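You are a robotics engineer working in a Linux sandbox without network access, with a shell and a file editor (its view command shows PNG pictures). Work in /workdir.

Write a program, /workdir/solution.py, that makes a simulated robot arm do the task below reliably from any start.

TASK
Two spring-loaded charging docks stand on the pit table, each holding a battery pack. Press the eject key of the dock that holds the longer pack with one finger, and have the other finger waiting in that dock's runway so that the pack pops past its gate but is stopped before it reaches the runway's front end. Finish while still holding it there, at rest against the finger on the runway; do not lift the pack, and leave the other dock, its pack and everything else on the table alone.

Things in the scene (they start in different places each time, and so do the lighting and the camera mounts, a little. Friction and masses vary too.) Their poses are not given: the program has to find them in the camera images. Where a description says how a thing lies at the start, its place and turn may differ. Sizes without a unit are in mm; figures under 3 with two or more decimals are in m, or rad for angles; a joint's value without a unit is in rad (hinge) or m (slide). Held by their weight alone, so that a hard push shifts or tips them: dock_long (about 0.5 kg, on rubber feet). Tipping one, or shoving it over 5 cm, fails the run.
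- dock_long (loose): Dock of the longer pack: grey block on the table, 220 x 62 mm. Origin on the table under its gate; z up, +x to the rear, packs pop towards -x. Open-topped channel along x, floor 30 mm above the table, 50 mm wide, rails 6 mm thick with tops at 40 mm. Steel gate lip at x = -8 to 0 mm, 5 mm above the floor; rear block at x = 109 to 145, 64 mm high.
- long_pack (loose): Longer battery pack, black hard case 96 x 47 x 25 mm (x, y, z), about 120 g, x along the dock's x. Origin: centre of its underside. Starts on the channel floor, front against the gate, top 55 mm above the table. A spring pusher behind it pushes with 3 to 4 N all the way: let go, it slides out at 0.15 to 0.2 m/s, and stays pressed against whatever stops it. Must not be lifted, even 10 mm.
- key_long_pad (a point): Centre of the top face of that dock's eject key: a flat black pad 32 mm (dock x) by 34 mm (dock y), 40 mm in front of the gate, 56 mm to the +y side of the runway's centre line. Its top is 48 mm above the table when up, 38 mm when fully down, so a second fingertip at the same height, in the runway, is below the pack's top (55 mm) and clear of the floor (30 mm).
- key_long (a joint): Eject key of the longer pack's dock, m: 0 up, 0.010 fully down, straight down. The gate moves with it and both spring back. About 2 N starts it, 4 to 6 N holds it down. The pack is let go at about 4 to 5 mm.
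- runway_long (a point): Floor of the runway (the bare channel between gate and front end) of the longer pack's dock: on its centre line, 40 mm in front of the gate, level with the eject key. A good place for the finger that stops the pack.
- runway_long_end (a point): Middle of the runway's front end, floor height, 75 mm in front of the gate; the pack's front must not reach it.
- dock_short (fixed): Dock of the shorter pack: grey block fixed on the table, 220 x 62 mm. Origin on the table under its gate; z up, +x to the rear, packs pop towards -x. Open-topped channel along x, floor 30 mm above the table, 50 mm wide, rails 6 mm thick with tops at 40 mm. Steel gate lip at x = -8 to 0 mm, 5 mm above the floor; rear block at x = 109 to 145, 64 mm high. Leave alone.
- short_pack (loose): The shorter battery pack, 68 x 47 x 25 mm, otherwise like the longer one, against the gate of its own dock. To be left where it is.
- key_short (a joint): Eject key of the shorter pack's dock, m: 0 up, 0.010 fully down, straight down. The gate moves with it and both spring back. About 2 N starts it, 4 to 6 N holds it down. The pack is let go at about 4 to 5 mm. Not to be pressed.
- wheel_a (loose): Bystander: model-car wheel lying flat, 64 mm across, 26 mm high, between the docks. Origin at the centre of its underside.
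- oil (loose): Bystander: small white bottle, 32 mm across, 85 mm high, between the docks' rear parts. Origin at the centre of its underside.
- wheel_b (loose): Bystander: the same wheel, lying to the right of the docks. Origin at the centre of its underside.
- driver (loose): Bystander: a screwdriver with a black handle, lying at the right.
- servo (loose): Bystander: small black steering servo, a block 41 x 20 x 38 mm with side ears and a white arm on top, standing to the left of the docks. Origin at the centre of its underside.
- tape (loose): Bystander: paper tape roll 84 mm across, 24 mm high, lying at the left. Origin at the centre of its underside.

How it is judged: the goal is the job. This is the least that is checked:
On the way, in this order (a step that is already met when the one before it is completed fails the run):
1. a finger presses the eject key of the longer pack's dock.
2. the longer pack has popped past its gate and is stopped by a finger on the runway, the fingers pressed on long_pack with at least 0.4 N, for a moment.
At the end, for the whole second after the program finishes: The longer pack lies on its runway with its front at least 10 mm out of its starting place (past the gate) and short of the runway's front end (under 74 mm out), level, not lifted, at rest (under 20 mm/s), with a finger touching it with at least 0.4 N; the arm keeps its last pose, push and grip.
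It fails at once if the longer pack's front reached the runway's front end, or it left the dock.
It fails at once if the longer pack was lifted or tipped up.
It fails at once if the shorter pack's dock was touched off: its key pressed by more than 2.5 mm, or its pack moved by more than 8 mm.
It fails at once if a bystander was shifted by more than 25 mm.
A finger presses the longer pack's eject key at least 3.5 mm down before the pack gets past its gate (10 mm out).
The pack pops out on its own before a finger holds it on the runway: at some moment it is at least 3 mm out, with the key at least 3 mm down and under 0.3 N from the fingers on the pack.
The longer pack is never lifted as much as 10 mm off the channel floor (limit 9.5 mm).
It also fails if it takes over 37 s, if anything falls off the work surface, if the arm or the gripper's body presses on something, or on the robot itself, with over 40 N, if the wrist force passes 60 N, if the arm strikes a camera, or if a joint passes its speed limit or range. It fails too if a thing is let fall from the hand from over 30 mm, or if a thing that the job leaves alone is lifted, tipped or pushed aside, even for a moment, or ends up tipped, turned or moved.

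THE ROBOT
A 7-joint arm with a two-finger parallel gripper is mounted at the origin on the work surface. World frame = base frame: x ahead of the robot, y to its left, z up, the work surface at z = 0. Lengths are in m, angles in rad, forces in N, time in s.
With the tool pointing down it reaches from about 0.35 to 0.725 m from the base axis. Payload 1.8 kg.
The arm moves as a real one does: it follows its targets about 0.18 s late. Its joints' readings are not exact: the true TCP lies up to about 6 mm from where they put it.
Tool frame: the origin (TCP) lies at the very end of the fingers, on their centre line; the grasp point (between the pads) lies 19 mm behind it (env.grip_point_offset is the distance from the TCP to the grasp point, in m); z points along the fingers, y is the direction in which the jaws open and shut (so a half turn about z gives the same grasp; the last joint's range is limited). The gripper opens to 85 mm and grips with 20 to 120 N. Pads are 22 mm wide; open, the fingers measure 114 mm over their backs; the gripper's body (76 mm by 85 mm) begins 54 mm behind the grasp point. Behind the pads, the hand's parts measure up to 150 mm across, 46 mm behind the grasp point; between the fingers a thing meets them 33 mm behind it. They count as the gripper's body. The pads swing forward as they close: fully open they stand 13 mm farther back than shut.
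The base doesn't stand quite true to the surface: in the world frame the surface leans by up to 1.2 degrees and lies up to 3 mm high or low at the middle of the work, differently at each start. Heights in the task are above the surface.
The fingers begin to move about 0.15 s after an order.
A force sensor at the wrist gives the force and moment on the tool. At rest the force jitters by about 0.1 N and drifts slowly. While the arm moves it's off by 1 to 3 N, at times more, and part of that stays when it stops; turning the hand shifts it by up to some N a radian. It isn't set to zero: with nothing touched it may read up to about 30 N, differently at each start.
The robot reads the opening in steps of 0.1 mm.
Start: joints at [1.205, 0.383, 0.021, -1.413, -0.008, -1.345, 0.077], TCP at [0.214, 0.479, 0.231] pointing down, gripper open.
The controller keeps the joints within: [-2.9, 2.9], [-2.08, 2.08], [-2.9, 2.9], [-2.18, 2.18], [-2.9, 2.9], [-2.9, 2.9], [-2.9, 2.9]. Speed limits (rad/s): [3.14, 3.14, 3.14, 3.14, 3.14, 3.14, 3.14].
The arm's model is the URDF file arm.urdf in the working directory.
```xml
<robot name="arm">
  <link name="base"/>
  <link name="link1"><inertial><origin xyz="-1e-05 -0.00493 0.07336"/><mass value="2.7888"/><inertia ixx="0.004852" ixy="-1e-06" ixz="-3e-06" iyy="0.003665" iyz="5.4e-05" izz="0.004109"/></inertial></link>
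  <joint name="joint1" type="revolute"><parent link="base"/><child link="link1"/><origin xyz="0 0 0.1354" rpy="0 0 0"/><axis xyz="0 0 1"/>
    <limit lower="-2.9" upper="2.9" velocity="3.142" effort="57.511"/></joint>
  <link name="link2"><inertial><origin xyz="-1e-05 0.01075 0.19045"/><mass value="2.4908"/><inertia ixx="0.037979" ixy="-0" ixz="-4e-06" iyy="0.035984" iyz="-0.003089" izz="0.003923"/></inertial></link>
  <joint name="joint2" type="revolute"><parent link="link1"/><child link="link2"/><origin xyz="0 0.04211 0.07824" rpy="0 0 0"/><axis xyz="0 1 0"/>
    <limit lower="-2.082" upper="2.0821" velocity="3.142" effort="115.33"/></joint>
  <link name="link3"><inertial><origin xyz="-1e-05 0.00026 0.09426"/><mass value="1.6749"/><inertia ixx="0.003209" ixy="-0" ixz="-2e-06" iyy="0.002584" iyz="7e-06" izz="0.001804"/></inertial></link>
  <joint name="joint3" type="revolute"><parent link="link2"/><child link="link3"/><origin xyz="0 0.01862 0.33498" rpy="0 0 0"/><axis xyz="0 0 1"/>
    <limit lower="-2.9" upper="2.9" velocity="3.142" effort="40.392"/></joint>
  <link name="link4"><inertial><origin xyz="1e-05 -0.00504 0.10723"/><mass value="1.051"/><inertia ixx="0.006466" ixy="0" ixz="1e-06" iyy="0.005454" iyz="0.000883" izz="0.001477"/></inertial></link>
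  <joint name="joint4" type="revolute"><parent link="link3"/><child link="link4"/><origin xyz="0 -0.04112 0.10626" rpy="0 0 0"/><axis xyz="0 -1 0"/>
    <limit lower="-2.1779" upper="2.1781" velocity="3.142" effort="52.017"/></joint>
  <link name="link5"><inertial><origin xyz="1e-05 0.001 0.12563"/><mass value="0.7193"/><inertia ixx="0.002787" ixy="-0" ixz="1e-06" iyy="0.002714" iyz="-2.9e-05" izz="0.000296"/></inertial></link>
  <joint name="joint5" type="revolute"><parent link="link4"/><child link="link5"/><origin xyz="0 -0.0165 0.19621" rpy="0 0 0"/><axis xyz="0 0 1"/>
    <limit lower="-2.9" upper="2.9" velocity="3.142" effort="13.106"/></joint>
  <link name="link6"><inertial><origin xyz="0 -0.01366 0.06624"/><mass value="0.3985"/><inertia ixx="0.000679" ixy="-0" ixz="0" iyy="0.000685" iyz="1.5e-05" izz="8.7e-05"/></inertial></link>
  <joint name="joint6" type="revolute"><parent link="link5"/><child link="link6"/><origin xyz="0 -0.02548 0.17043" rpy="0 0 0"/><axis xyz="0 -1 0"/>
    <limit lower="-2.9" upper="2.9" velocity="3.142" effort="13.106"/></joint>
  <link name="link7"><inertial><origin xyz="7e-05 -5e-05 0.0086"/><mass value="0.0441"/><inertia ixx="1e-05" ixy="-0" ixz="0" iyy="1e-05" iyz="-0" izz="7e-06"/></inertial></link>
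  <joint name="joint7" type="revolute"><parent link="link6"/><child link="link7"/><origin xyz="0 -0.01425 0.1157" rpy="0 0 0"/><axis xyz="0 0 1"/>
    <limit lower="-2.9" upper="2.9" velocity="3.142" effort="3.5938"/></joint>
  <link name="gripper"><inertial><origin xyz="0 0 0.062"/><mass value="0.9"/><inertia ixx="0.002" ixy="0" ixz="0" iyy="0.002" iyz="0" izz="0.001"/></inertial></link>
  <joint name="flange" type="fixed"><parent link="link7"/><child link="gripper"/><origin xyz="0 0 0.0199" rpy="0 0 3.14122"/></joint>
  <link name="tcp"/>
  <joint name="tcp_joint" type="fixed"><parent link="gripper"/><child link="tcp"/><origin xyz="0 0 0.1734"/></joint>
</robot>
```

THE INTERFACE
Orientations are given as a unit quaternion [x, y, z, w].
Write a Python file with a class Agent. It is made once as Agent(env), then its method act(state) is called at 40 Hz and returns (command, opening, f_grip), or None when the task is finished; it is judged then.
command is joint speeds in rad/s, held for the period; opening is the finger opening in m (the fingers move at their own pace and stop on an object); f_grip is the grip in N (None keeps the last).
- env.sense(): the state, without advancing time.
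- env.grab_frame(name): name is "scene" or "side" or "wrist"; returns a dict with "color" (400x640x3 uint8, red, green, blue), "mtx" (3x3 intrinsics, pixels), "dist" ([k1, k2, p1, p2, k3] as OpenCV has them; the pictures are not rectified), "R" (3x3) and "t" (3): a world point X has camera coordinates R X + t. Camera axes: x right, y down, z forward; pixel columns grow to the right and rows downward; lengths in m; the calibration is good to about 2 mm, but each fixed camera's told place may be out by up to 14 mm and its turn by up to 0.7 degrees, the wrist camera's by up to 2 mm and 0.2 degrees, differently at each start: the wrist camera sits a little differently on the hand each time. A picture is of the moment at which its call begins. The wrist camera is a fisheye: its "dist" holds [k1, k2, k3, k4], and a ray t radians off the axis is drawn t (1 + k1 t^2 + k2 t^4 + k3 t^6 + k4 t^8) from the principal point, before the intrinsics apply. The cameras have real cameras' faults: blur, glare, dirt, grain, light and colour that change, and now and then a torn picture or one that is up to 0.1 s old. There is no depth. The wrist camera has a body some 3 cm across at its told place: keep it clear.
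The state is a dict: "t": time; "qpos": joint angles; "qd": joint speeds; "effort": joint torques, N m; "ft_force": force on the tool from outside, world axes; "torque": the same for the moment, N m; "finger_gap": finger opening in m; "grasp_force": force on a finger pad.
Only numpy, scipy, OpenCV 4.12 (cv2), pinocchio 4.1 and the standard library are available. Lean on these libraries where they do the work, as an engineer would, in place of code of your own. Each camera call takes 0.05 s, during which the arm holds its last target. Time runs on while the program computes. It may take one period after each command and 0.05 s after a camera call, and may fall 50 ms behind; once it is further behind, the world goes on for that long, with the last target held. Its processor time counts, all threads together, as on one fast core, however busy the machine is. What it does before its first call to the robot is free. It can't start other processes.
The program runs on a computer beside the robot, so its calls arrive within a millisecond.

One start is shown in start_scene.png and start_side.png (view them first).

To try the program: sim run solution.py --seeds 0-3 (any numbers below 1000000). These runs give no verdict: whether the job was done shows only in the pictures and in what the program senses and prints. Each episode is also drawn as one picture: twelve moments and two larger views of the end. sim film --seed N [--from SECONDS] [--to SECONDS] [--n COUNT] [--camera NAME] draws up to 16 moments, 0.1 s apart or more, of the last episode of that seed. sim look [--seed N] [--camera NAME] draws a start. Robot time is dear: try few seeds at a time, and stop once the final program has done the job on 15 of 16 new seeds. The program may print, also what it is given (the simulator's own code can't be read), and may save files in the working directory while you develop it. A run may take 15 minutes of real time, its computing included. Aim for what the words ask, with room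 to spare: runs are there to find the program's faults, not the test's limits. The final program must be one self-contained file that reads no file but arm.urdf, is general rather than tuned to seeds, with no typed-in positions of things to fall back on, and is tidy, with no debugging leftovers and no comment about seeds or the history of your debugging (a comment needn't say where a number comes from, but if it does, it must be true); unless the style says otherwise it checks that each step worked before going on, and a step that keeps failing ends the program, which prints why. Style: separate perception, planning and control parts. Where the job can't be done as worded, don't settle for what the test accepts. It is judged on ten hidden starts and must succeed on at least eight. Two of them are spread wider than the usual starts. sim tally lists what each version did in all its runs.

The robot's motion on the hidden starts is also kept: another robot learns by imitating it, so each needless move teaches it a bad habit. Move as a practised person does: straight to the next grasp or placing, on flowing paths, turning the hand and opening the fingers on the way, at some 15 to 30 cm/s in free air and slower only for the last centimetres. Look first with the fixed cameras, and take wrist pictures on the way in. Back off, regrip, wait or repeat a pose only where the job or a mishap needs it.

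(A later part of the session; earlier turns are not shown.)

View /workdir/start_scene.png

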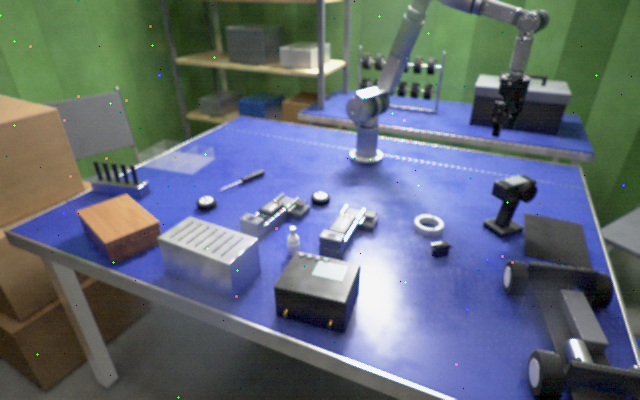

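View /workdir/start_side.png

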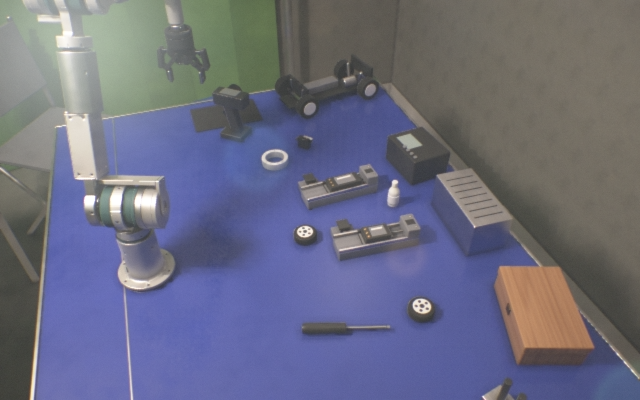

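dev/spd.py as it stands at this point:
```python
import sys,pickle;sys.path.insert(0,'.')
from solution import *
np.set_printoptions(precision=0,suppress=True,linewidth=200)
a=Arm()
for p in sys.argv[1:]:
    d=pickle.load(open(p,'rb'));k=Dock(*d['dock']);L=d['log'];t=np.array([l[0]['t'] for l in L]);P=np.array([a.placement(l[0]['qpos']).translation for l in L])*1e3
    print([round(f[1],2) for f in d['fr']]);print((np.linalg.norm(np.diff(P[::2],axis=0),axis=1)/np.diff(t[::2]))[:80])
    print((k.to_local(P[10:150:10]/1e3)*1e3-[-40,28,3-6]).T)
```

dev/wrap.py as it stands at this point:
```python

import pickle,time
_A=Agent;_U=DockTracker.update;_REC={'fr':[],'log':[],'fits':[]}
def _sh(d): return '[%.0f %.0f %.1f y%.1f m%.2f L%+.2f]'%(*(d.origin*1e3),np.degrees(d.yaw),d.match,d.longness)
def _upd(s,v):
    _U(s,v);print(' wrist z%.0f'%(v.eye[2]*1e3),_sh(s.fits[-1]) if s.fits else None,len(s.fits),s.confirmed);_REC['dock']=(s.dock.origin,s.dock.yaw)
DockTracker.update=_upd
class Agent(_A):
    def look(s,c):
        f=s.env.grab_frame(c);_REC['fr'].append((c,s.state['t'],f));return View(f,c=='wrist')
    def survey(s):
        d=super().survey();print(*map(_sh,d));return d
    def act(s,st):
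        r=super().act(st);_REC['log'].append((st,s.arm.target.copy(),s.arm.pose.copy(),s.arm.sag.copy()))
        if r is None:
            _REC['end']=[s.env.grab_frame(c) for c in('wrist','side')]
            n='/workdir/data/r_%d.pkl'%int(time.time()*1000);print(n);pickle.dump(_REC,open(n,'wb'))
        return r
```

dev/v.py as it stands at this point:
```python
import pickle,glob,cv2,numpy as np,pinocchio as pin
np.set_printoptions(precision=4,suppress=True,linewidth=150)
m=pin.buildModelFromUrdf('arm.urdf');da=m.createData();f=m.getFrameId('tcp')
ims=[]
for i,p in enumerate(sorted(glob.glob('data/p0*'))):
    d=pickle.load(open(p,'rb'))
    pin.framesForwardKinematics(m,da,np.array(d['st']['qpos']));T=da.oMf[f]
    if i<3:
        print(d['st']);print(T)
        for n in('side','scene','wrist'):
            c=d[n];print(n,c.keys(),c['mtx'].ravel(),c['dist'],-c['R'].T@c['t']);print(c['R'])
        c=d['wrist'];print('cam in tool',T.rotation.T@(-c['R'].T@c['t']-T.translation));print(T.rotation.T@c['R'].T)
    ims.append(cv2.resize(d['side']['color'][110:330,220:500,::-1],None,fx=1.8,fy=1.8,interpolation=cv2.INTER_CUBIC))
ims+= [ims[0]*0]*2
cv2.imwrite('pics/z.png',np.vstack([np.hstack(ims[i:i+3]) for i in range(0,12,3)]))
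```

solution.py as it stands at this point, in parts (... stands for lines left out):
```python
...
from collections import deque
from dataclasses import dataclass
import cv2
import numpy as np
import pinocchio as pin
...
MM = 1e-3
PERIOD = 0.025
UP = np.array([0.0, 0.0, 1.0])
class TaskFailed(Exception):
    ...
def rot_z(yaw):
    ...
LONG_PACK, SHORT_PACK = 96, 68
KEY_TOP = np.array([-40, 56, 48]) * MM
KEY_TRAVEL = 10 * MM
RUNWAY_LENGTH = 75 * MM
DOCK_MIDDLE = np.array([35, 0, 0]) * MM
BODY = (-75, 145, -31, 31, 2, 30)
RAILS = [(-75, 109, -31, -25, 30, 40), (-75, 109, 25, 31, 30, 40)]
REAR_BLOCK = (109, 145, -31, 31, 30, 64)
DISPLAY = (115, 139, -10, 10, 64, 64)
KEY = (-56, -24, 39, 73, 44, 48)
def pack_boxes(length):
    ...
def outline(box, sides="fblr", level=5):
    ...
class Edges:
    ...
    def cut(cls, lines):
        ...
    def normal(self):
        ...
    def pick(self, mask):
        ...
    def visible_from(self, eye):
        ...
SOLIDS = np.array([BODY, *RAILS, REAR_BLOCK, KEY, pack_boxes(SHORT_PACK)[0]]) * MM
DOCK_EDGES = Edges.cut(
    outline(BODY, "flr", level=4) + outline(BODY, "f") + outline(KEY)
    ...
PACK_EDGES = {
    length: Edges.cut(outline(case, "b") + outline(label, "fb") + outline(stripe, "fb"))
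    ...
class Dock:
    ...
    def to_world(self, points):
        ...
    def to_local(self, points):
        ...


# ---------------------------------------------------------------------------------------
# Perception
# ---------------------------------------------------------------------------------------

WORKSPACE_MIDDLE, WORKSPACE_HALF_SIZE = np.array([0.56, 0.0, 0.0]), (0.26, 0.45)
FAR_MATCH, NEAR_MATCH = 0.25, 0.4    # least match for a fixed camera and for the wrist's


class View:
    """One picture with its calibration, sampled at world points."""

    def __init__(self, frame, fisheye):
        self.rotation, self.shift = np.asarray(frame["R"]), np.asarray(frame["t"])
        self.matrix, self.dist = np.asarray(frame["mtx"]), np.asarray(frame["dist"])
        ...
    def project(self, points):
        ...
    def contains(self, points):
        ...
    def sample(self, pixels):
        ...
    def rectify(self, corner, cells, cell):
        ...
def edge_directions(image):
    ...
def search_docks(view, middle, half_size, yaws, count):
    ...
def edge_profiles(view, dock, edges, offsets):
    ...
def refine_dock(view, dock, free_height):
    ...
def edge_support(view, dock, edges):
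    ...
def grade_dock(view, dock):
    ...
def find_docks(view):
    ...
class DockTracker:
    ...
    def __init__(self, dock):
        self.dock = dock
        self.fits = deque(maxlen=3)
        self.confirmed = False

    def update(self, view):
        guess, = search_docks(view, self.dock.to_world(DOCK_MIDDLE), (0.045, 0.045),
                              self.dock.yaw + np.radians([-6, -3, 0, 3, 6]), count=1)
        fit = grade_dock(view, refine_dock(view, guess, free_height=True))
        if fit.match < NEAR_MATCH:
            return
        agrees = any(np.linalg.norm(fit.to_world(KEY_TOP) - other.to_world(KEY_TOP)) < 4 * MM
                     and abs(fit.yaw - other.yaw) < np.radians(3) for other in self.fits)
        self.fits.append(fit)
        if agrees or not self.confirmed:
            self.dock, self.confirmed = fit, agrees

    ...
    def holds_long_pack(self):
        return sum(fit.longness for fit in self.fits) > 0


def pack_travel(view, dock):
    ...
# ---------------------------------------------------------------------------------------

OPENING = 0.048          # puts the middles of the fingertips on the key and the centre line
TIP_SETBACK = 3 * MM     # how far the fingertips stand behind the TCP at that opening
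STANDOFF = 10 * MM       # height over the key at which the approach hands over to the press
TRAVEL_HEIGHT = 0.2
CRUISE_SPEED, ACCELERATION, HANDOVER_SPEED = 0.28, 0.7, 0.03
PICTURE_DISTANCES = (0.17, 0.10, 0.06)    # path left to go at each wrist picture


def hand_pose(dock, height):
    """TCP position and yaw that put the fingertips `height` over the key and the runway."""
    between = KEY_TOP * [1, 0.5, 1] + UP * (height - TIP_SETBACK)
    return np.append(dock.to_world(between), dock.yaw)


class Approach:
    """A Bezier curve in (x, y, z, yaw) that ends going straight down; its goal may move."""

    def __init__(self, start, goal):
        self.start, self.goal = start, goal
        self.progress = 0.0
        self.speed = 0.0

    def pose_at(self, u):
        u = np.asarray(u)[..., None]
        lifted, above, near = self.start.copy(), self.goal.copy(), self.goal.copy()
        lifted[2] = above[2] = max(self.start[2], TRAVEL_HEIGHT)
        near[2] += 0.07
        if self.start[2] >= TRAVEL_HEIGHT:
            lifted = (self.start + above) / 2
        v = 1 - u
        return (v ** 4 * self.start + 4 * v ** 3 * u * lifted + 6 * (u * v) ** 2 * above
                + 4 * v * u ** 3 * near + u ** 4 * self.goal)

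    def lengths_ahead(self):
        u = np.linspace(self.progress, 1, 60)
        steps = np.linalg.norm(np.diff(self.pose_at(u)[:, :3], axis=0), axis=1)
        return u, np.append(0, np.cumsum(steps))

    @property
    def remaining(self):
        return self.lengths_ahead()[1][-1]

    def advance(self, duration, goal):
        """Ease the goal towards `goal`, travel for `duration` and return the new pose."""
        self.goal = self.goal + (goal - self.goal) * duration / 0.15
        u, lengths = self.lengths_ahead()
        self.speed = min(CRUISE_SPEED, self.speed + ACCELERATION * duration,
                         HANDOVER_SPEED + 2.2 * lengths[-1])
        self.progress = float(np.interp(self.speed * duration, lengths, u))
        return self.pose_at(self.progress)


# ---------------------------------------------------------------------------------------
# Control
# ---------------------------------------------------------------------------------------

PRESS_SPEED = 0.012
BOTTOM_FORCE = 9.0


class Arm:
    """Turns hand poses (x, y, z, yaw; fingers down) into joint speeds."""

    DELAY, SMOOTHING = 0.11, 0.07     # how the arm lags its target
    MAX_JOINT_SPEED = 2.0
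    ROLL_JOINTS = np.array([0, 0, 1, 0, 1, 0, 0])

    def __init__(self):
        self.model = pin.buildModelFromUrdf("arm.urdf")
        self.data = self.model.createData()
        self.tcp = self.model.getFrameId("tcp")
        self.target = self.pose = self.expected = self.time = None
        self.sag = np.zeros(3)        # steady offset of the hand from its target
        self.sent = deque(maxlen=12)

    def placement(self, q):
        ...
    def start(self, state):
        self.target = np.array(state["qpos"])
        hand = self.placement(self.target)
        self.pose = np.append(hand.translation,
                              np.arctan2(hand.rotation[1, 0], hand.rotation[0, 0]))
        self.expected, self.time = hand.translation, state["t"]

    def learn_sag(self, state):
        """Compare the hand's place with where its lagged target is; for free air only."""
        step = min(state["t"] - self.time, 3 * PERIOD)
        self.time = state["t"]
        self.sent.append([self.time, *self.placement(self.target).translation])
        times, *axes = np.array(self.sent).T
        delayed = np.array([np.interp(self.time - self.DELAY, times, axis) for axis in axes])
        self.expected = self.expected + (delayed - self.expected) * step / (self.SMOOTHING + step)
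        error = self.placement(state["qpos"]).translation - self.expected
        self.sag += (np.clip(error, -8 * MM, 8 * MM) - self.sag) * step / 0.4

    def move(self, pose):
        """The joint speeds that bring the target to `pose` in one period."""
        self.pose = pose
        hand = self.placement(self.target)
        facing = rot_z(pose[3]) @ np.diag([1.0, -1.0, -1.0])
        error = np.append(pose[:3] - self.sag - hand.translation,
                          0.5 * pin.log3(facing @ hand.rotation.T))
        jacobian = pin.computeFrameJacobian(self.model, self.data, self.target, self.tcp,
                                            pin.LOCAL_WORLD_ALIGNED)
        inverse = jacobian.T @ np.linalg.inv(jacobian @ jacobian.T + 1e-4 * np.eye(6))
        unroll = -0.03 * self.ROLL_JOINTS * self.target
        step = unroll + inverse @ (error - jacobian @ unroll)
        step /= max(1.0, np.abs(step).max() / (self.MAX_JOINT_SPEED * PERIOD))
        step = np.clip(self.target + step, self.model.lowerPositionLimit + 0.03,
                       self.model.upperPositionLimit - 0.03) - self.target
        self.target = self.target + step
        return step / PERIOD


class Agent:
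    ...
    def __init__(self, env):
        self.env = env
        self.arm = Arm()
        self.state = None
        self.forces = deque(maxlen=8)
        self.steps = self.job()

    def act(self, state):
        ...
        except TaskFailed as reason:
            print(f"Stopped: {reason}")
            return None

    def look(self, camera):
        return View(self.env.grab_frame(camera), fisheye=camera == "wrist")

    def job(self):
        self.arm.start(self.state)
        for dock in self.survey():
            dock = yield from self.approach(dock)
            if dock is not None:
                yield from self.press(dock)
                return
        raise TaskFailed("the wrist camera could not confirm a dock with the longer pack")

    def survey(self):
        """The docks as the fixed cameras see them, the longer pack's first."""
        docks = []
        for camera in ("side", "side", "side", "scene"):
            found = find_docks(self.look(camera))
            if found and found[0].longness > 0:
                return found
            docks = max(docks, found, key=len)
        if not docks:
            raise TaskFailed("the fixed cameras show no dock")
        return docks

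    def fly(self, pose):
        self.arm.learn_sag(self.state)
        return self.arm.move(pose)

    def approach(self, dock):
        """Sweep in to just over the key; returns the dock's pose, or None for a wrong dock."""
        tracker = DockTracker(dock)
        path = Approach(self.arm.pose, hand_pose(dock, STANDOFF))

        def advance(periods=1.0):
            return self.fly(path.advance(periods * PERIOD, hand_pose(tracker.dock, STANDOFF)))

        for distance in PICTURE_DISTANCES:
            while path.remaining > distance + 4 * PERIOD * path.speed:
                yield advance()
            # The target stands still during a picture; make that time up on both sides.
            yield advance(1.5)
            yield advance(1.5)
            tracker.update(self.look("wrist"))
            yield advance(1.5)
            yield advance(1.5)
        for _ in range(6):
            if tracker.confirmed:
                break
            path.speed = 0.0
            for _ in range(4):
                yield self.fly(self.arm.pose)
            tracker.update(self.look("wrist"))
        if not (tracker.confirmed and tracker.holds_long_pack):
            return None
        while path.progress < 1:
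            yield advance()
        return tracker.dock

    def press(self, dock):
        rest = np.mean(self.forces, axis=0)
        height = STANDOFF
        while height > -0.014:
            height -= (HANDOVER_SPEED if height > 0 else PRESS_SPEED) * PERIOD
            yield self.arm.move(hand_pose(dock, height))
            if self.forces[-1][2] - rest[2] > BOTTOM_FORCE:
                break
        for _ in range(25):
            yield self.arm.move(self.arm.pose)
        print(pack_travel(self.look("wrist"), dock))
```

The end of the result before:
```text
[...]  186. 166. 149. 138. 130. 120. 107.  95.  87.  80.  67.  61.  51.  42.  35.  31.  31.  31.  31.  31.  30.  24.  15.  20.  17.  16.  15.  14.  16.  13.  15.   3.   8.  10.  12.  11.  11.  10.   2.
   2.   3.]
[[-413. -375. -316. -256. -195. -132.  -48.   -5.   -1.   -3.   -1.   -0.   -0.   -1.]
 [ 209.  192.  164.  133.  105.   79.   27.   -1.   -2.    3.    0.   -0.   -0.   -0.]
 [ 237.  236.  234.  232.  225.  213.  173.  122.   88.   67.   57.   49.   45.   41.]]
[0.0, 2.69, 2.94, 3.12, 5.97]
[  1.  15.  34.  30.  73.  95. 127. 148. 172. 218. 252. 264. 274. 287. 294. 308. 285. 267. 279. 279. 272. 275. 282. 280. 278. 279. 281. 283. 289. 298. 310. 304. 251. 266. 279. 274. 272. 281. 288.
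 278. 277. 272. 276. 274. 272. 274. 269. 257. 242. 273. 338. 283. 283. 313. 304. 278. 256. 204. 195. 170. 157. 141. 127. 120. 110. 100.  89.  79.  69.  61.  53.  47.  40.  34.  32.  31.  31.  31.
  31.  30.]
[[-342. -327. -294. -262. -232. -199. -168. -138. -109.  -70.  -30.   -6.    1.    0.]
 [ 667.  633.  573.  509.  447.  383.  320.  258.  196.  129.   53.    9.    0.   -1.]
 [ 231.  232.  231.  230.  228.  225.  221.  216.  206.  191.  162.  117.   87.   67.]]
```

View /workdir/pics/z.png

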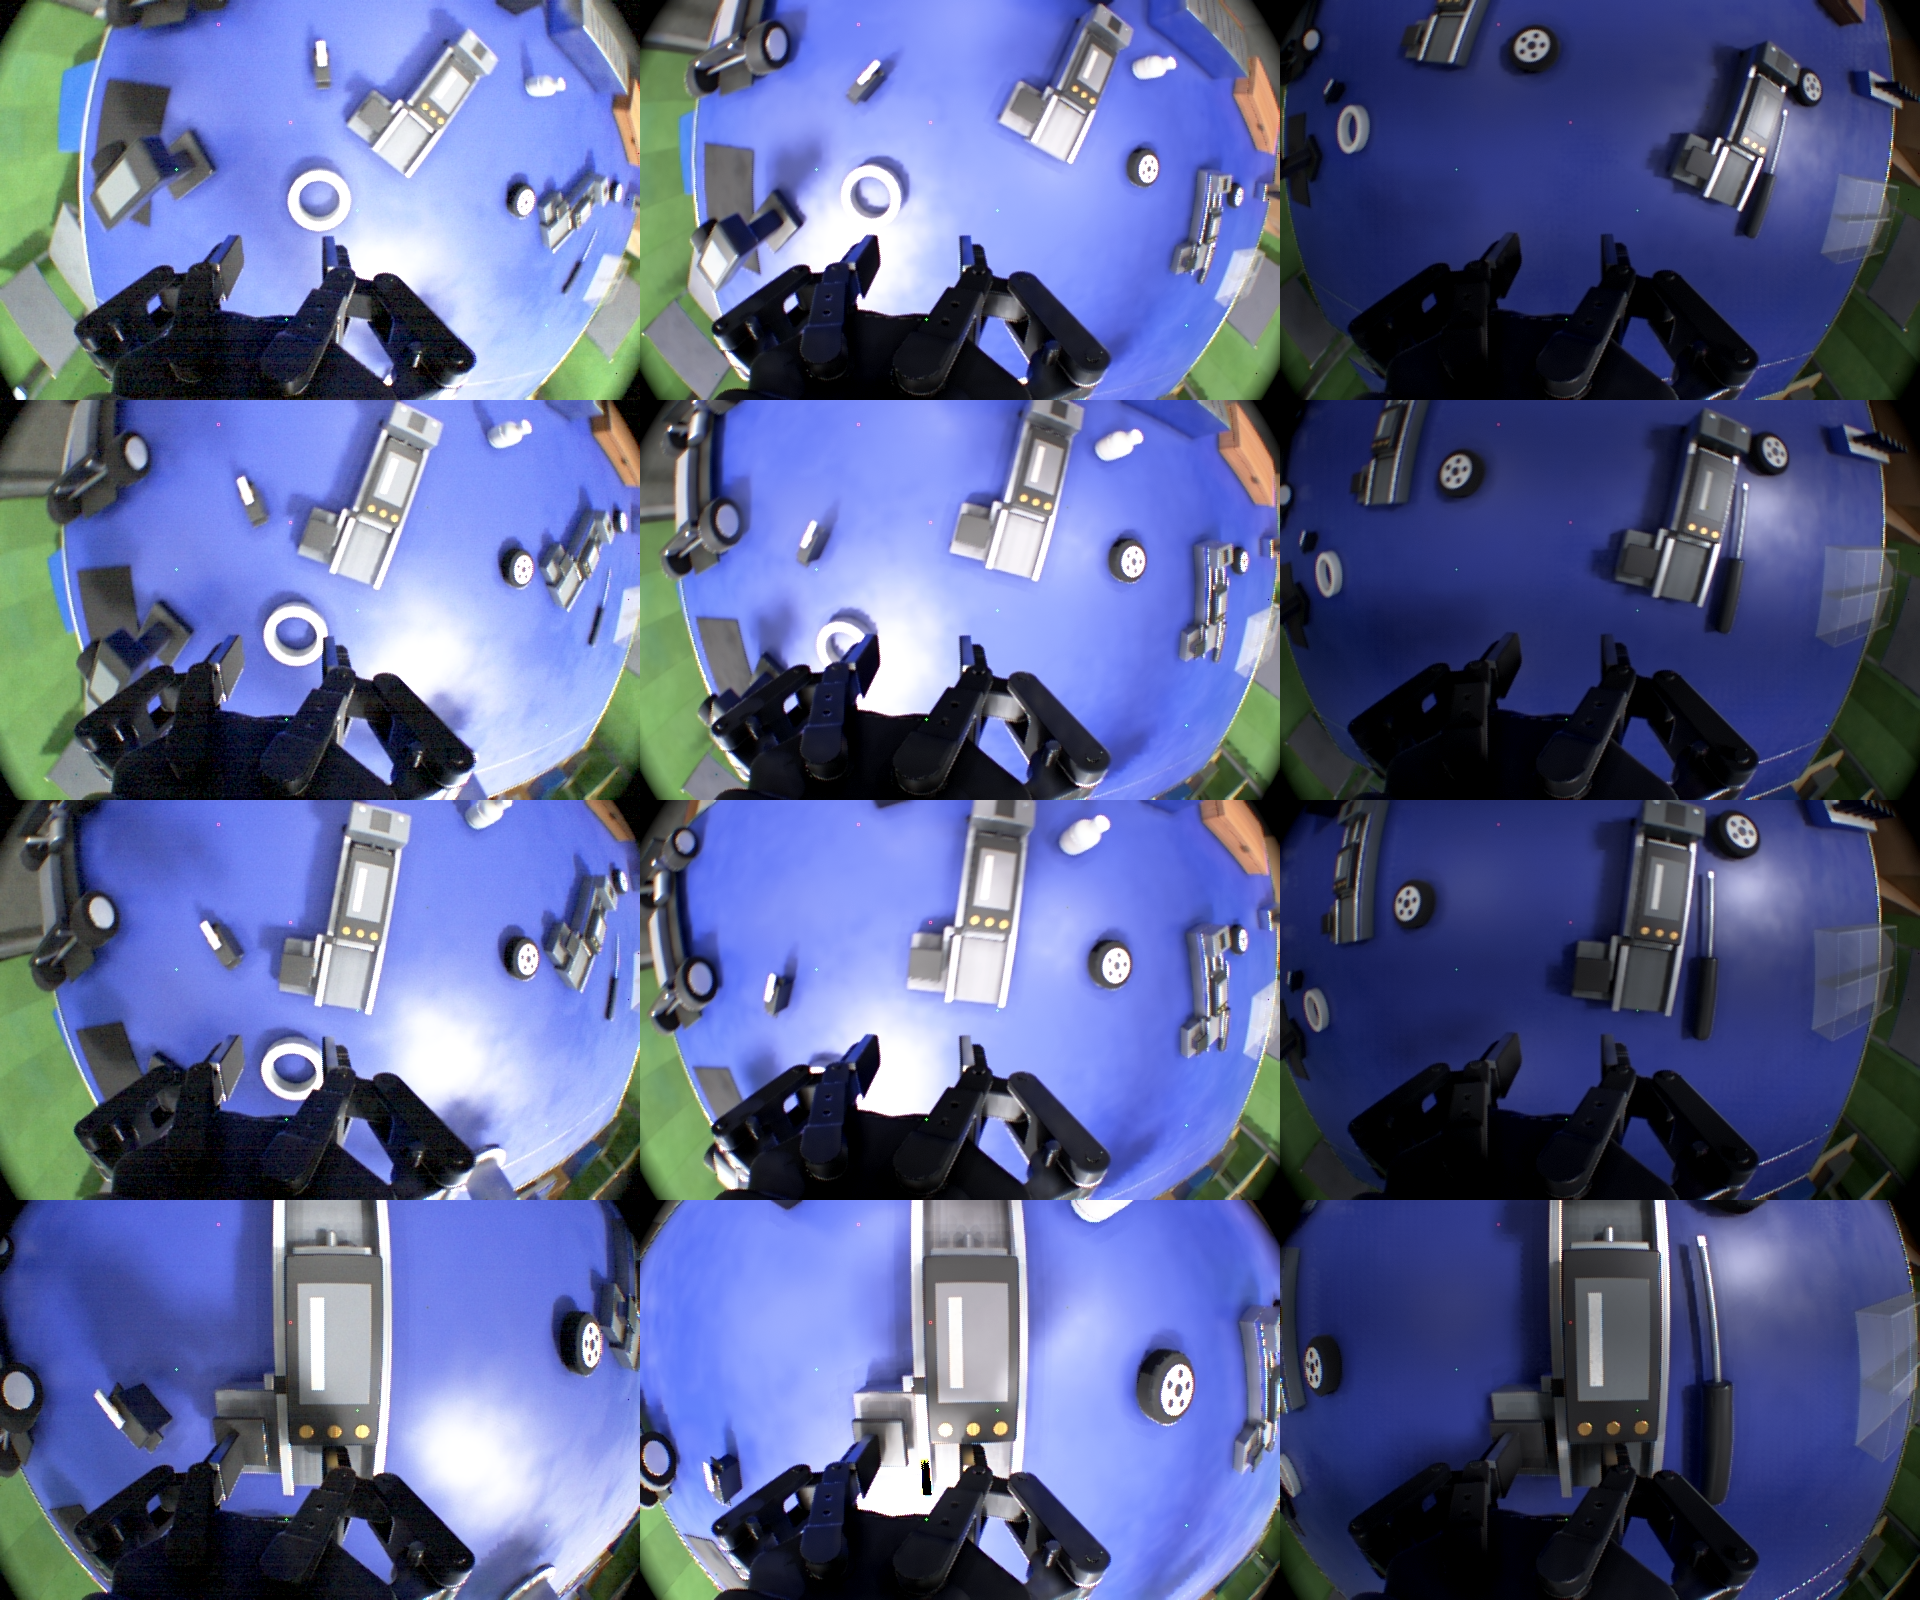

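```bash
cd /workdir; python3 - <<'E'
s=open('solution.py').read()
def rep(a,b):
    global s
    assert s.count(a)==1,a
    s=s.replace(a,b)
rep('''        self.dock = dock
        self.fits''','''        self.dock = dock
        self.first_longness = dock.longness
        self.fits''')
rep('''        guess, = search_docks(view, self.dock.to_world(DOCK_MIDDLE), (0.045, 0.045),
                              self.dock.yaw + np.radians([-6, -3, 0, 3, 6]), count=1)
        fit = grade_dock(view, refine_dock(view, guess, free_height=True))
''','''        reach = 0.04 if self.confirmed else 0.07
        guesses = search_docks(view, self.dock.to_world(DOCK_MIDDLE), (reach, reach),
                               self.dock.yaw + np.radians([-6, -3, 0, 3, 6]), count=2)
        fit = max((grade_dock(view, refine_dock(view, guess, free_height=True))
                   for guess in guesses), key=lambda dock: dock.match)
''')
rep("return sum(fit.longness for fit in self.fits) > 0","return self.first_longness + sum(fit.longness for fit in self.fits) > 0")
rep("(0.17, 0.10, 0.06) ","(0.22, 0.14, 0.085, 0.05) ")
rep('''        lifted, above, near = self.start.copy(), self.goal.copy(), self.goal.copy()
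        lifted[2] = above[2] = max(self.start[2], TRAVEL_HEIGHT)
        near[2] += 0.07
        if self.start[2] >= TRAVEL_HEIGHT:
            lifted = (self.start + above) / 2
        v = 1 - u
        return (v ** 4 * self.start + 4 * v ** 3 * u * lifted + 6 * (u * v) ** 2 * above
''','''        above, near = self.goal.copy(), self.goal.copy()
        above[2] = self.start[2]
        near[2] += 0.07
        halfway = (self.start + above) / 2
        v = 1 - u
        return (v ** 4 * self.start + 4 * v ** 3 * u * halfway + 6 * (u * v) ** 2 * above
''')
rep("duration / 0.15","duration / 0.2")
rep('''PRESS_SPEED = 0.012
BOTTOM_FORCE = 9.0
''','''PRESS_SPEED = 0.012
DEEPEST = KEY_TRAVEL + 6 * MM     # limit of the press, with room for an error in height
KNOCK_FORCE = 3.0                 # rise in load when the pack meets the finger
HARD_FORCE = 14.0                 # more than the key's spring and the pack's friction give
CAUGHT_TRAVEL = (0.015, 0.045)    # where the pack is when it lies against the finger
ATTEMPTS = 3
''')
rep('''    DELAY, SMOOTHING = 0.11, 0.07     # how the arm lags its target
''','''    LAGS = np.linspace(0.1, 0.26, 5)     # the hand follows the mean of targets this old
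''')
rep("self.target = self.pose = self.expected = self.time = None","self.target = self.pose = None")
rep("deque(maxlen=12)","deque(maxlen=16)")
a=s.index("        self.expected, self.time = hand");b=s.index("    def move(self")
s=s[:a]+'''
    def learn_sag(self, state):
        """Compare the hand's place with its lagged target; for free air only."""
        self.sent.append([state["t"], *self.placement(self.target).translation])
        times, *axes = np.array(self.sent).T
        lagged = np.array([np.interp(state["t"] - self.LAGS, times, axis) for axis in axes])
        error = self.placement(state["qpos"]).translation - lagged.mean(axis=1)
        speed = np.linalg.norm(lagged[:, 0] - lagged[:, -1]) / np.ptp(self.LAGS)
        self.sag += (error - self.sag) * PERIOD / (0.25 + 3 * speed)

'''+s[b:]
rep("self.forces = deque(maxlen=8)","self.forces = deque(maxlen=10)")
a=s.index("    def job(self)");b=s.index("    def fly(self")
s=s[:a]+'''    def job(self):
        self.arm.start(self.state)
        docks = deque(self.survey())
        for attempt in range(ATTEMPTS):
            if attempt:
                yield from self.rise()
            dock = yield from self.approach(docks[0])
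            if dock is None:
                trouble = "the wrist camera could not confirm a dock with the longer pack"
                docks.rotate()
            elif (yield from self.eject(dock)):
                return
            else:
                trouble = "pressing the key did not let the pack go"
                docks[0] = dock
        raise TaskFailed(trouble)

    def survey(self):
        """The docks as the fixed cameras see them, the longer pack's first."""
        docks = []
        for camera in ("side", "side", "scene"):
            found = find_docks(self.look(camera))
            if found and found[0].longness > CLEARLY_LONG:
                return found
            docks = max(docks, found, key=len)
        if not docks:
            raise TaskFailed("the fixed cameras show no dock")
        return docks

'''+s[b:]
rep('''    def approach(self, dock):''','''    def rise(self):
        """Go straight up to travel height, to try again from there."""
        start = self.arm.pose
        for phase in np.linspace(0, np.pi, 36):
            lift = (TRAVEL_HEIGHT - start[2]) * (1 - np.cos(phase)) / 2
            yield self.fly(start + [0, 0, lift, 0])

    def approach(self, dock):''')
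rep("# least match for a fixed camera and for the wrist's\n","# least match for a fixed camera and for the wrist's\nCLEARLY_LONG = 0.15\n")
a=s.index("    def press(self")
s=s[:a]+'''    def eject(self, dock):
        """Press until the pack is seen against the finger; False if it stays behind its gate."""
        rest = np.mean(self.forces, axis=0)
        height, can_go_on = STANDOFF, True
        while can_go_on:
            height = yield from self.press(dock, height, rest)
            for _ in range(8):
                yield self.arm.move(self.arm.pose)
            travel = self.measure_travel(dock)
            if travel is not None and CAUGHT_TRAVEL[0] < travel < CAUGHT_TRAVEL[1]:
                return True
            can_go_on = height > -DEEPEST and self.forces[-1][2] - rest[2] < HARD_FORCE
        if travel is None or travel > 4 * MM:
            # Lifting the hand now could let a freed pack shoot off the runway.
            raise TaskFailed("the pack is not seen against the finger; holding still")
        return False

    def press(self, dock, height, rest):
        """Go down until the pack knocks on the finger or the way ends; returns the height."""
        while height > -DEEPEST:
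            speed = np.interp(height, [0, 4 * MM], [PRESS_SPEED, HANDOVER_SPEED])
            height -= speed * PERIOD
            yield self.arm.move(hand_pose(dock, height))
            # The pack pushes the finger forwards, and its friction resists the descent.
            forces = (np.array(self.forces) - rest) @ rot_z(dock.yaw)
            load = forces[:, 2] - forces[:, 0]
            knocked = height < -6 * MM and load[-2:].mean() - load[:4].mean() > KNOCK_FORCE
            if knocked or forces[-1, 2] > HARD_FORCE:
                break
        return height

    def measure_travel(self, dock):
        for _ in range(3):
            travel = pack_travel(self.look("wrist"), dock)
            if travel is not None:
                return travel
        return None
'''
open('solution.py','w').write(s)
E
cat >> dev/wrap.py <<'E'
_P=pack_travel
def pack_travel(v,d):
    r=_P(v,d);print(' travel',r);return r
E
cat > dev/t2.py <<'E'
import sys,pickle,glob,time;sys.path.insert(0,'.')
from solution import *
import solution
np.set_printoptions(precision=3,suppress=True,linewidth=170)
def sh(d): return '[%.0f %.0f %.1f y%.1f m%.2f L%+.2f]'%(*(d.origin*1e3),np.degrees(d.yaw),d.match,d.longness)
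solution.NEAR_MATCH=0
for p in sorted(glob.glob('data/r_*')):
    d=pickle.load(open(p,'rb'));k=find_docks(View(d['fr'][0][2],False))[0];T=DockTracker(k);print(sh(k))
    for c,t,f in d['fr'][1:4]:
        t=time.time();T.update(View(f,True));print('   %.3f'%(time.time()-t),sh(T.fits[-1]),pack_travel(View(f,True),T.fits[-1]))
print('scene');
for p in sorted(glob.glob('data/p0*')):
    d=pickle.load(open(p,'rb'));print(*map(sh,find_docks(View(d['side'],False))),'|',*map(sh,find_docks(View(d['scene'],False))))
print('reach')
for x,y,yaw in[(.35,0,0),(.36,.05,.8),(.72,0,-.8),(.62,-.37,1.2),(.45,.45,-1.3),(.3,-.3,1.3)]:
    a=Arm();a.start({'qpos':[1.205,.383,.021,-1.413,-.008,-1.345,.077]});g=np.array([x,y,.037,yaw]);P=Approach(a.pose,g);m=0;n=0
    while P.progress<1: m=max(m,abs(a.move(P.advance(PERIOD,g))).max());n+=1
    print(g,n/40,round(m,2),a.target,(a.placement(a.target).translation-g[:3])*1e3)
E
OMP_NUM_THREADS=1 python3 dev/t2.py
```

```text
[500 242 0.0 y-17.6 m0.49 L+1.02]
   0.023 [496 227 -6.1 y-20.6 m0.36 L+0.55] -0.001
   0.021 [496 228 -7.2 y-20.3 m0.71 L+0.77] -0.001
   0.021 [497 228 -8.4 y-19.5 m0.76 L+0.68] -0.001
[595 161 0.0 y-14.2 m0.47 L+0.91]
   0.024 [590 132 -4.6 y-14.6 m0.57 L+0.83] -0.001
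   0.027 [590 133 -3.2 y-14.8 m0.78 L+0.81] -0.002
   0.023 [591 134 -1.1 y-14.9 m0.78 L+0.91] -0.001
[414 -284 0.0 y-10.8 m0.69 L+0.90]
   0.020 [415 -291 0.0 y-13.6 m0.71 L+0.45] -0.002
   0.021 [415 -290 1.1 y-14.2 m0.73 L+0.90] 0.0
   0.027 [416 -289 1.4 y-14.0 m0.74 L+1.15] -0.001
scene
[543 116 0.0 y-14.5 m0.51 L+0.77] [452 -111 -0.0 y-17.3 m0.63 L-1.05] | [527 113 0.0 y-16.4 m0.33 L+0.82]
[587 -279 -0.0 y17.3 m0.61 L+0.78] [466 94 -0.0 y4.0 m0.42 L-0.79] | [627 136 -0.0 y12.1 m0.28 L+0.04] [495 115 -0.0 y6.0 m0.28 L-0.20]
[442 249 -0.0 y-20.5 m0.48 L+0.93] [489 -63 -0.0 y-3.6 m0.58 L-1.12] |
[595 -222 -0.0 y4.1 m0.65 L+0.33] [426 196 -0.0 y-12.8 m0.40 L-1.15] |
[574 257 -0.0 y-17.8 m0.50 L+0.88] [517 -244 -0.0 y3.8 m0.67 L-0.80] |
[502 -254 0.0 y-8.4 m0.60 L+0.81] [532 331 0.0 y-11.7 m0.51 L-1.00] |
[492 260 0.0 y-5.0 m0.48 L+0.90] [476 -122 0.0 y8.4 m0.56 L-0.92] |
[606 -183 0.0 y-10.6 m0.59 L+0.63] [435 202 0.0 y8.4 m0.59 L-0.80] | [509 206 -0.0 y9.3 m0.27 L-0.16]
[510 143 -0.0 y11.5 m0.45 L+0.96] [571 -202 -0.0 y5.2 m0.60 L-0.97] |
[564 -205 -0.0 y11.3 m0.61 L+0.76] [484 233 -0.0 y4.9 m0.49 L-0.87] | [505 236 0.0 y5.1 m0.30 L-0.18]
reach
[0.35  0.    0.037 0.   ] 2.925 0.66 [ 0.274  0.305 -0.197 -2.148  0.102 -0.616  0.002] [26.055  2.888 11.175]
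[0.36  0.05  0.037 0.8  ] 2.775 0.66 [ 0.354  0.336 -0.138 -2.137  0.073 -0.672 -0.633] [0.    0.001 0.001]
[ 0.72   0.     0.037 -0.8  ] 3.6 0.56 [ 0.069  1.    -0.047 -0.872  0.042 -1.271  0.832] [0. 0. 0.]
[ 0.62  -0.37   0.037  1.2  ] 4.425 0.75 [-0.488  0.996  0.001 -0.871 -0.001 -1.274 -1.686] [ 0. -0.  0.]
[ 0.45   0.45   0.037 -1.3  ] 2.075 2.0 [ 0.92   0.823 -0.143 -1.25   0.119 -1.077  2.066] [-0.     0.002  0.002]
[ 0.3   -0.3    0.037  1.3  ] 3.875 1.34 [-0.537  0.456 -0.208 -1.952  0.134 -0.747 -2.124] [0.002 0.001 0.002]
```

```bash
cd /workdir; python3 - <<'E'
s=open('solution.py').read()
def rep(a,b):
    global s
    assert s.count(a)==1,a
    s=s.replace(a,b)
a=s.index("        inverse = jacobian.T @");b=s.index("        self.target = self.target + step")
s=s[:a]+'''        error, jacobian = self.WEIGHTS * error, self.WEIGHTS[:, None] * jacobian
        free = np.ones(7, bool)
        for _ in range(2):     # the second pass does without joints that are at their limits
            usable = jacobian * free
            unroll = -0.03 * self.ROLL_JOINTS * free * self.target
            step = unroll + usable.T @ np.linalg.solve(usable @ usable.T + 1e-4 * np.eye(6),
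                                                       error - usable @ unroll)
            free &= np.abs(self.target + step) < self.model.upperPositionLimit - 0.03
        step /= max(1.0, np.abs(step).max() / (self.MAX_JOINT_SPEED * PERIOD))
'''+s[b:]
rep("    MAX_JOINT_SPEED = 2.0\n","    WEIGHTS = np.array([1, 1, 1, 0.1, 0.1, 0.1])     # place counts for more than tilt\n    MAX_JOINT_SPEED = 2.0\n")
rep('''as the fixed cameras see them''','as the side camera sees them')
rep('''for camera in ("side", "side", "scene"):
            found = find_docks(self.look(camera))''','''for _ in range(ATTEMPTS):
            found = find_docks(self.look("side"))''')
rep("the fixed cameras show no dock","the side camera shows no dock")
rep("0.25, 0.4    # least match for a fixed camera and for the wrist's","0.25, 0.35    # least match in a side and in a wrist picture")
open('solution.py','w').write(s)
E
OMP_NUM_THREADS=1 python3 dev/t2.py | sed -n '/reach/,$p'; mkdir -p old; mv data/r_* old/
cat > dev/sum.py <<'E'
import sys,pickle;sys.path.insert(0,'.')
from solution import *
np.set_printoptions(precision=1,suppress=True,linewidth=170,floatmode='fixed')
a=Arm();ims=[]
for p in sys.argv[1:]:
    d=pickle.load(open(p,'rb'));k=Dock(*d['dock']);L=d['log']
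    M=np.array([(k.to_local(a.placement(l[0]['qpos']).translation)-[-.04,.028,.045])*1e3 for l in L]);F=np.array([l[0]['ft_force'] for l in L])
    n=np.nonzero(M[:,2]>8)[0][-1];F=(F-F[n-4:n+1].mean(0))@rot_z(k.yaw);c=n+np.argmax(F[n:,2]>1.6)
    print(p[-10:],'t %.2f'%L[-1][0]['t'],'contact z %.1f'%M[c,2],'end',M[-1],'key depth %.1f'%(M[c,2]-M[-1,2]),'F',F[-3:].mean(0),'pics',len(d['fr']))
    im=d['end'][0]['color'][:330,170:460,::-1].copy();cv2.putText(im,p[-10:-4],(2,15),0,.5,(0,255,255));ims.append(im)
ims+=[ims[0]*0]*(-len(ims)%4)
cv2.imwrite('pics/z.png',np.vstack([np.hstack(ims[i:i+4]) for i in range(0,len(ims),4)]))
E
cat solution.py dev/wrap.py > dev/run.py; sim run dev/run.py --seeds 3-6;  python3 dev/sum.py data/r_*; python3 dev/spd.py data/r_*
```

View /workdir/pics/z.png

```text
reach
[0.35  0.    0.037 0.   ] 2.925 0.66 [ 0.335  0.346 -0.275 -2.146  0.149 -0.669 -0.042] [ 0.026 -0.001  0.011]
[0.36  0.05  0.037 0.8  ] 2.775 0.66 [ 0.354  0.336 -0.138 -2.137  0.073 -0.673 -0.633] [0.    0.001 0.001]
[ 0.72   0.     0.037 -0.8  ] 3.6 0.56 [ 0.069  1.    -0.047 -0.872  0.042 -1.271  0.832] [0. 0. 0.]
[ 0.62  -0.37   0.037  1.2  ] 4.425 0.75 [-0.488  0.996  0.001 -0.871 -0.001 -1.274 -1.686] [ 0. -0.  0.]
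[ 0.45   0.45   0.037 -1.3  ] 2.075 2.0 [ 0.92   0.823 -0.143 -1.25   0.119 -1.077  2.066] [-0.     0.002  0.002]
[ 0.3   -0.3    0.037  1.3  ] 3.875 1.34 [-0.537  0.456 -0.208 -1.952  0.134 -0.747 -2.124] [0.002 0.001 0.002]
seed 3: ran (6.81 s, 0.23 s of it while the program computed)
  peaks (forces smoothed over 0.04 s; joint_speed as a share of its limit): {'wrist_N': 9.59, 'joint_speed': 0.21}
  printed:
    [595 -222 -0.0 y4.1 m0.65 L+0.33] [426 196 -0.0 y-12.8 m0.40 L-1.15]
     wrist z346 [585 -215 -4.5 y2.3 m0.65 L+0.98] 1 False
     wrist z336 [585 -215 -5.1 y2.5 m0.69 L+1.19] 2 True
     wrist z309 [585 -216 -5.4 y2.5 m0.78 L+1.19] 3 True
     wrist z279 [586 -215 -4.6 y2.5 m0.80 L+1.17] 3 True
     travel 0.031000000000000003
    /workdir/data/r_1799216553175.pkl
seed 4: ran (5.37 s, 0.24 s of it while the program computed)
  peaks (forces smoothed over 0.04 s; joint_speed as a share of its limit): {'wrist_N': 9.52, 'joint_speed': 0.75}
  printed:
    [574 257 -0.0 y-17.8 m0.50 L+0.88] [517 -244 -0.0 y3.8 m0.67 L-0.80]
     wrist z366 [582 259 -5.5 y-17.9 m0.72 L+0.69] 1 False
     wrist z346 [583 260 -4.3 y-17.6 m0.41 L+0.58] 2 True
     wrist z324 [583 261 -3.6 y-17.3 m0.65 L+0.75] 3 True
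     wrist z286 [583 261 -4.7 y-17.0 m0.82 L+0.80] 3 True
     travel 0.028
    /workdir/data/r_1799216551007.pkl
seed 5: ran (6.57 s, 0.25 s of it while the program computed)
  peaks (forces smoothed over 0.04 s; joint_speed as a share of its limit): {'wrist_N': 11.54, 'joint_speed': 0.82}
  printed:
    [502 -254 0.0 y-8.4 m0.60 L+0.81] [532 331 0.0 y-11.7 m0.51 L-1.00]
     wrist z349 [501 -259 -10.8 y-9.0 m0.80 L+0.86] 1 False
     wrist z328 [501 -258 -11.0 y-9.4 m0.81 L+1.01] 2 True
     wrist z306 [501 -257 -11.0 y-9.2 m0.84 L+1.08] 3 True
     wrist z274 [502 -257 -9.8 y-9.3 m0.85 L+0.96] 3 True
     travel 0.028
    /workdir/data/r_1799216552950.pkl
seed 6: ran (5.23 s, 0.28 s of it while the program computed)
  peaks (forces smoothed over 0.04 s; joint_speed as a share of its limit): {'wrist_N': 9.21, 'joint_speed': 0.16}
  printed:
    [492 260 0.0 y-5.0 m0.48 L+0.90] [476 -122 0.0 y8.4 m0.56 L-0.92]
     wrist z371 [478 235 -0.0 y-5.1 m0.44 L+0.84] 1 False
     wrist z355 [478 236 -0.6 y-5.7 m0.65 L+0.87] 2 True
     wrist z330 [478 237 1.0 y-5.9 m0.67 L+0.64] 3 True
     wrist z296 [478 238 0.9 y-5.5 m0.67 L+0.82] 3 True
     travel 0.030000000000000002
    /workdir/data/r_1799216551107.pkl
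seed 3 drawn, picture: /workdir/pics/film_20_3.png
seed 4 drawn, picture: /workdir/pics/film_20_4.png
seed 5 drawn, picture: /workdir/pics/film_20_5.png
seed 6 drawn, picture: /workdir/pics/film_20_6.png
4 run
551007.pkl t 3.92 contact z 2.5 end [ 0.1 -0.8 -5.6] key depth 8.2 F [-3.0 -2.6  8.3] pics 6
551107.pkl t 3.78 contact z 0.7 end [-0.1  1.1 -7.5] key depth 8.2 F [-3.3 -1.5  8.3] pics 6
552950.pkl t 5.12 contact z 3.0 end [-0.4 -1.3 -6.3] key depth 9.4 F [-3.1  2.3  8.1] pics 6
553175.pkl t 5.36 contact z -0.4 end [-0.8 -0.7 -8.1] key depth 7.7 F [-2.8  1.3  8.9] pics 6
[0.0, 1.39, 1.69, 1.87, 2.07, 3.92]
[  1.   5.  32.  57.  78.  80. 120. 171. 208. 229. 251. 266. 265. 263. 270. 274. 273. 273. 274. 274. 275. 274. 289. 279. 278. 276. 279. 301. 296. 301. 263. 226. 227. 183. 164. 172. 162. 142. 126.
 111.  98.  87.  76.  68.  62.  56.  51.  42.  35.  32.  31.  31.  30.  29.  14.  15.  20.  17.  16.  15.  15.  16.  20.   3.   5.   9.   6.   6.]
[[-376. -337. -274. -207. -126.  -36.   -0.   -1.   -3.    1.    1.    1.    0.]
 [  73.   64.   47.   33.   15.   -2.   -4.   -1.    2.   -1.   -1.   -1.   -1.]
 [ 240.  240.  238.  233.  220.  174.  121.   86.   67.   57.   50.   46.   44.]]
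[0.0, 1.16, 1.46, 1.66, 1.83, 3.78]
[  4.   8.  20.  66.  79.  88. 136. 176. 197. 222. 249. 263. 268. 269. 270. 274. 281. 305. 265. 279. 269. 299. 314. 302. 279. 261. 229. 224. 176. 164. 154. 138. 126. 118. 111. 102.  91.  84.  76.
  73.  57.  49.  40.  36.  33.  32.  31.  30.  27.  24.  14.  13.  16.  14.  14.  14.  13.  13.  14.  13.  16.   6.   9.   7.   5.]
[[-245. -210. -156.  -87.  -23.   -0.    2.   -2.    0.    0.    1.    0.   -0.]
 [ 186.  164.  127.   80.   18.   -3.   -2.    4.    1.    1.    1.    1.    1.]
 [ 230.  232.  230.  220.  173.  118.   86.   66.   56.   49.   46.   42.   40.]]
[0.0, 2.6, 2.9, 3.1, 3.3, 5.12]
[  0.   6.  10.  41.  73.  90. 127. 163. 189. 212. 239. 259. 267. 270. 274. 277. 278. 279. 279. 280. 280. 280. 279. 278. 278. 278. 278. 280. 281. 280. 280. 282. 284. 283. 280. 285. 279. 279. 277.
 275. 277. 274. 275. 276. 276. 276. 298. 280. 258. 256. 325. 312. 284. 267. 290. 247. 249. 228. 166. 158. 148. 136. 129. 114. 105.  96.  86.  73.  63.  56.  49.  43.  38.  35.  33.  32.  31.  28.
  18.  22.]
[[-363. -343. -311. -277. -244. -210. -176. -147. -113.  -73.  -27.   -9.    2.    0.]
 [ 649.  615.  558.  497.  436.  375.  313.  250.  191.  120.   38.    3.    2.   -0.]
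 [ 244.  244.  244.  243.  242.  239.  236.  229.  220.  203.  160.  112.   83.   65.]]
[0.0, 2.63, 2.91, 3.11, 3.31, 5.36]
[  1.   1.  16.  33.  64.  83. 116. 135. 191. 243. 251. 262. 276. 282. 293. 294. 265. 270. 284. 283. 277. 277. 280. 280. 278. 279. 279. 279. 279. 279. 277. 279. 286. 280. 275. 275. 278. 277. 275.
 276. 277. 277. 277. 279. 281. 280. 277. 281. 280. 264. 253. 262. 250. 250. 276. 283. 259. 232. 183. 164. 155. 138. 123. 110. 107.  98.  87.  78.  69.  61.  54.  48.  45.  42.  39.  34.  33.  31.
  28.  24.]
[[-299. -285. -256. -227. -200. -172. -146. -119.  -90.  -57.  -24.   -7.    2.    1.]
 [ 681.  645.  584.  520.  456.  393.  328.  265.  202.  127.   51.    8.    1.    1.]
 [ 238.  238.  238.  237.  235.  233.  229.  223.  216.  201.  163.  116.   87.   67.]]
```

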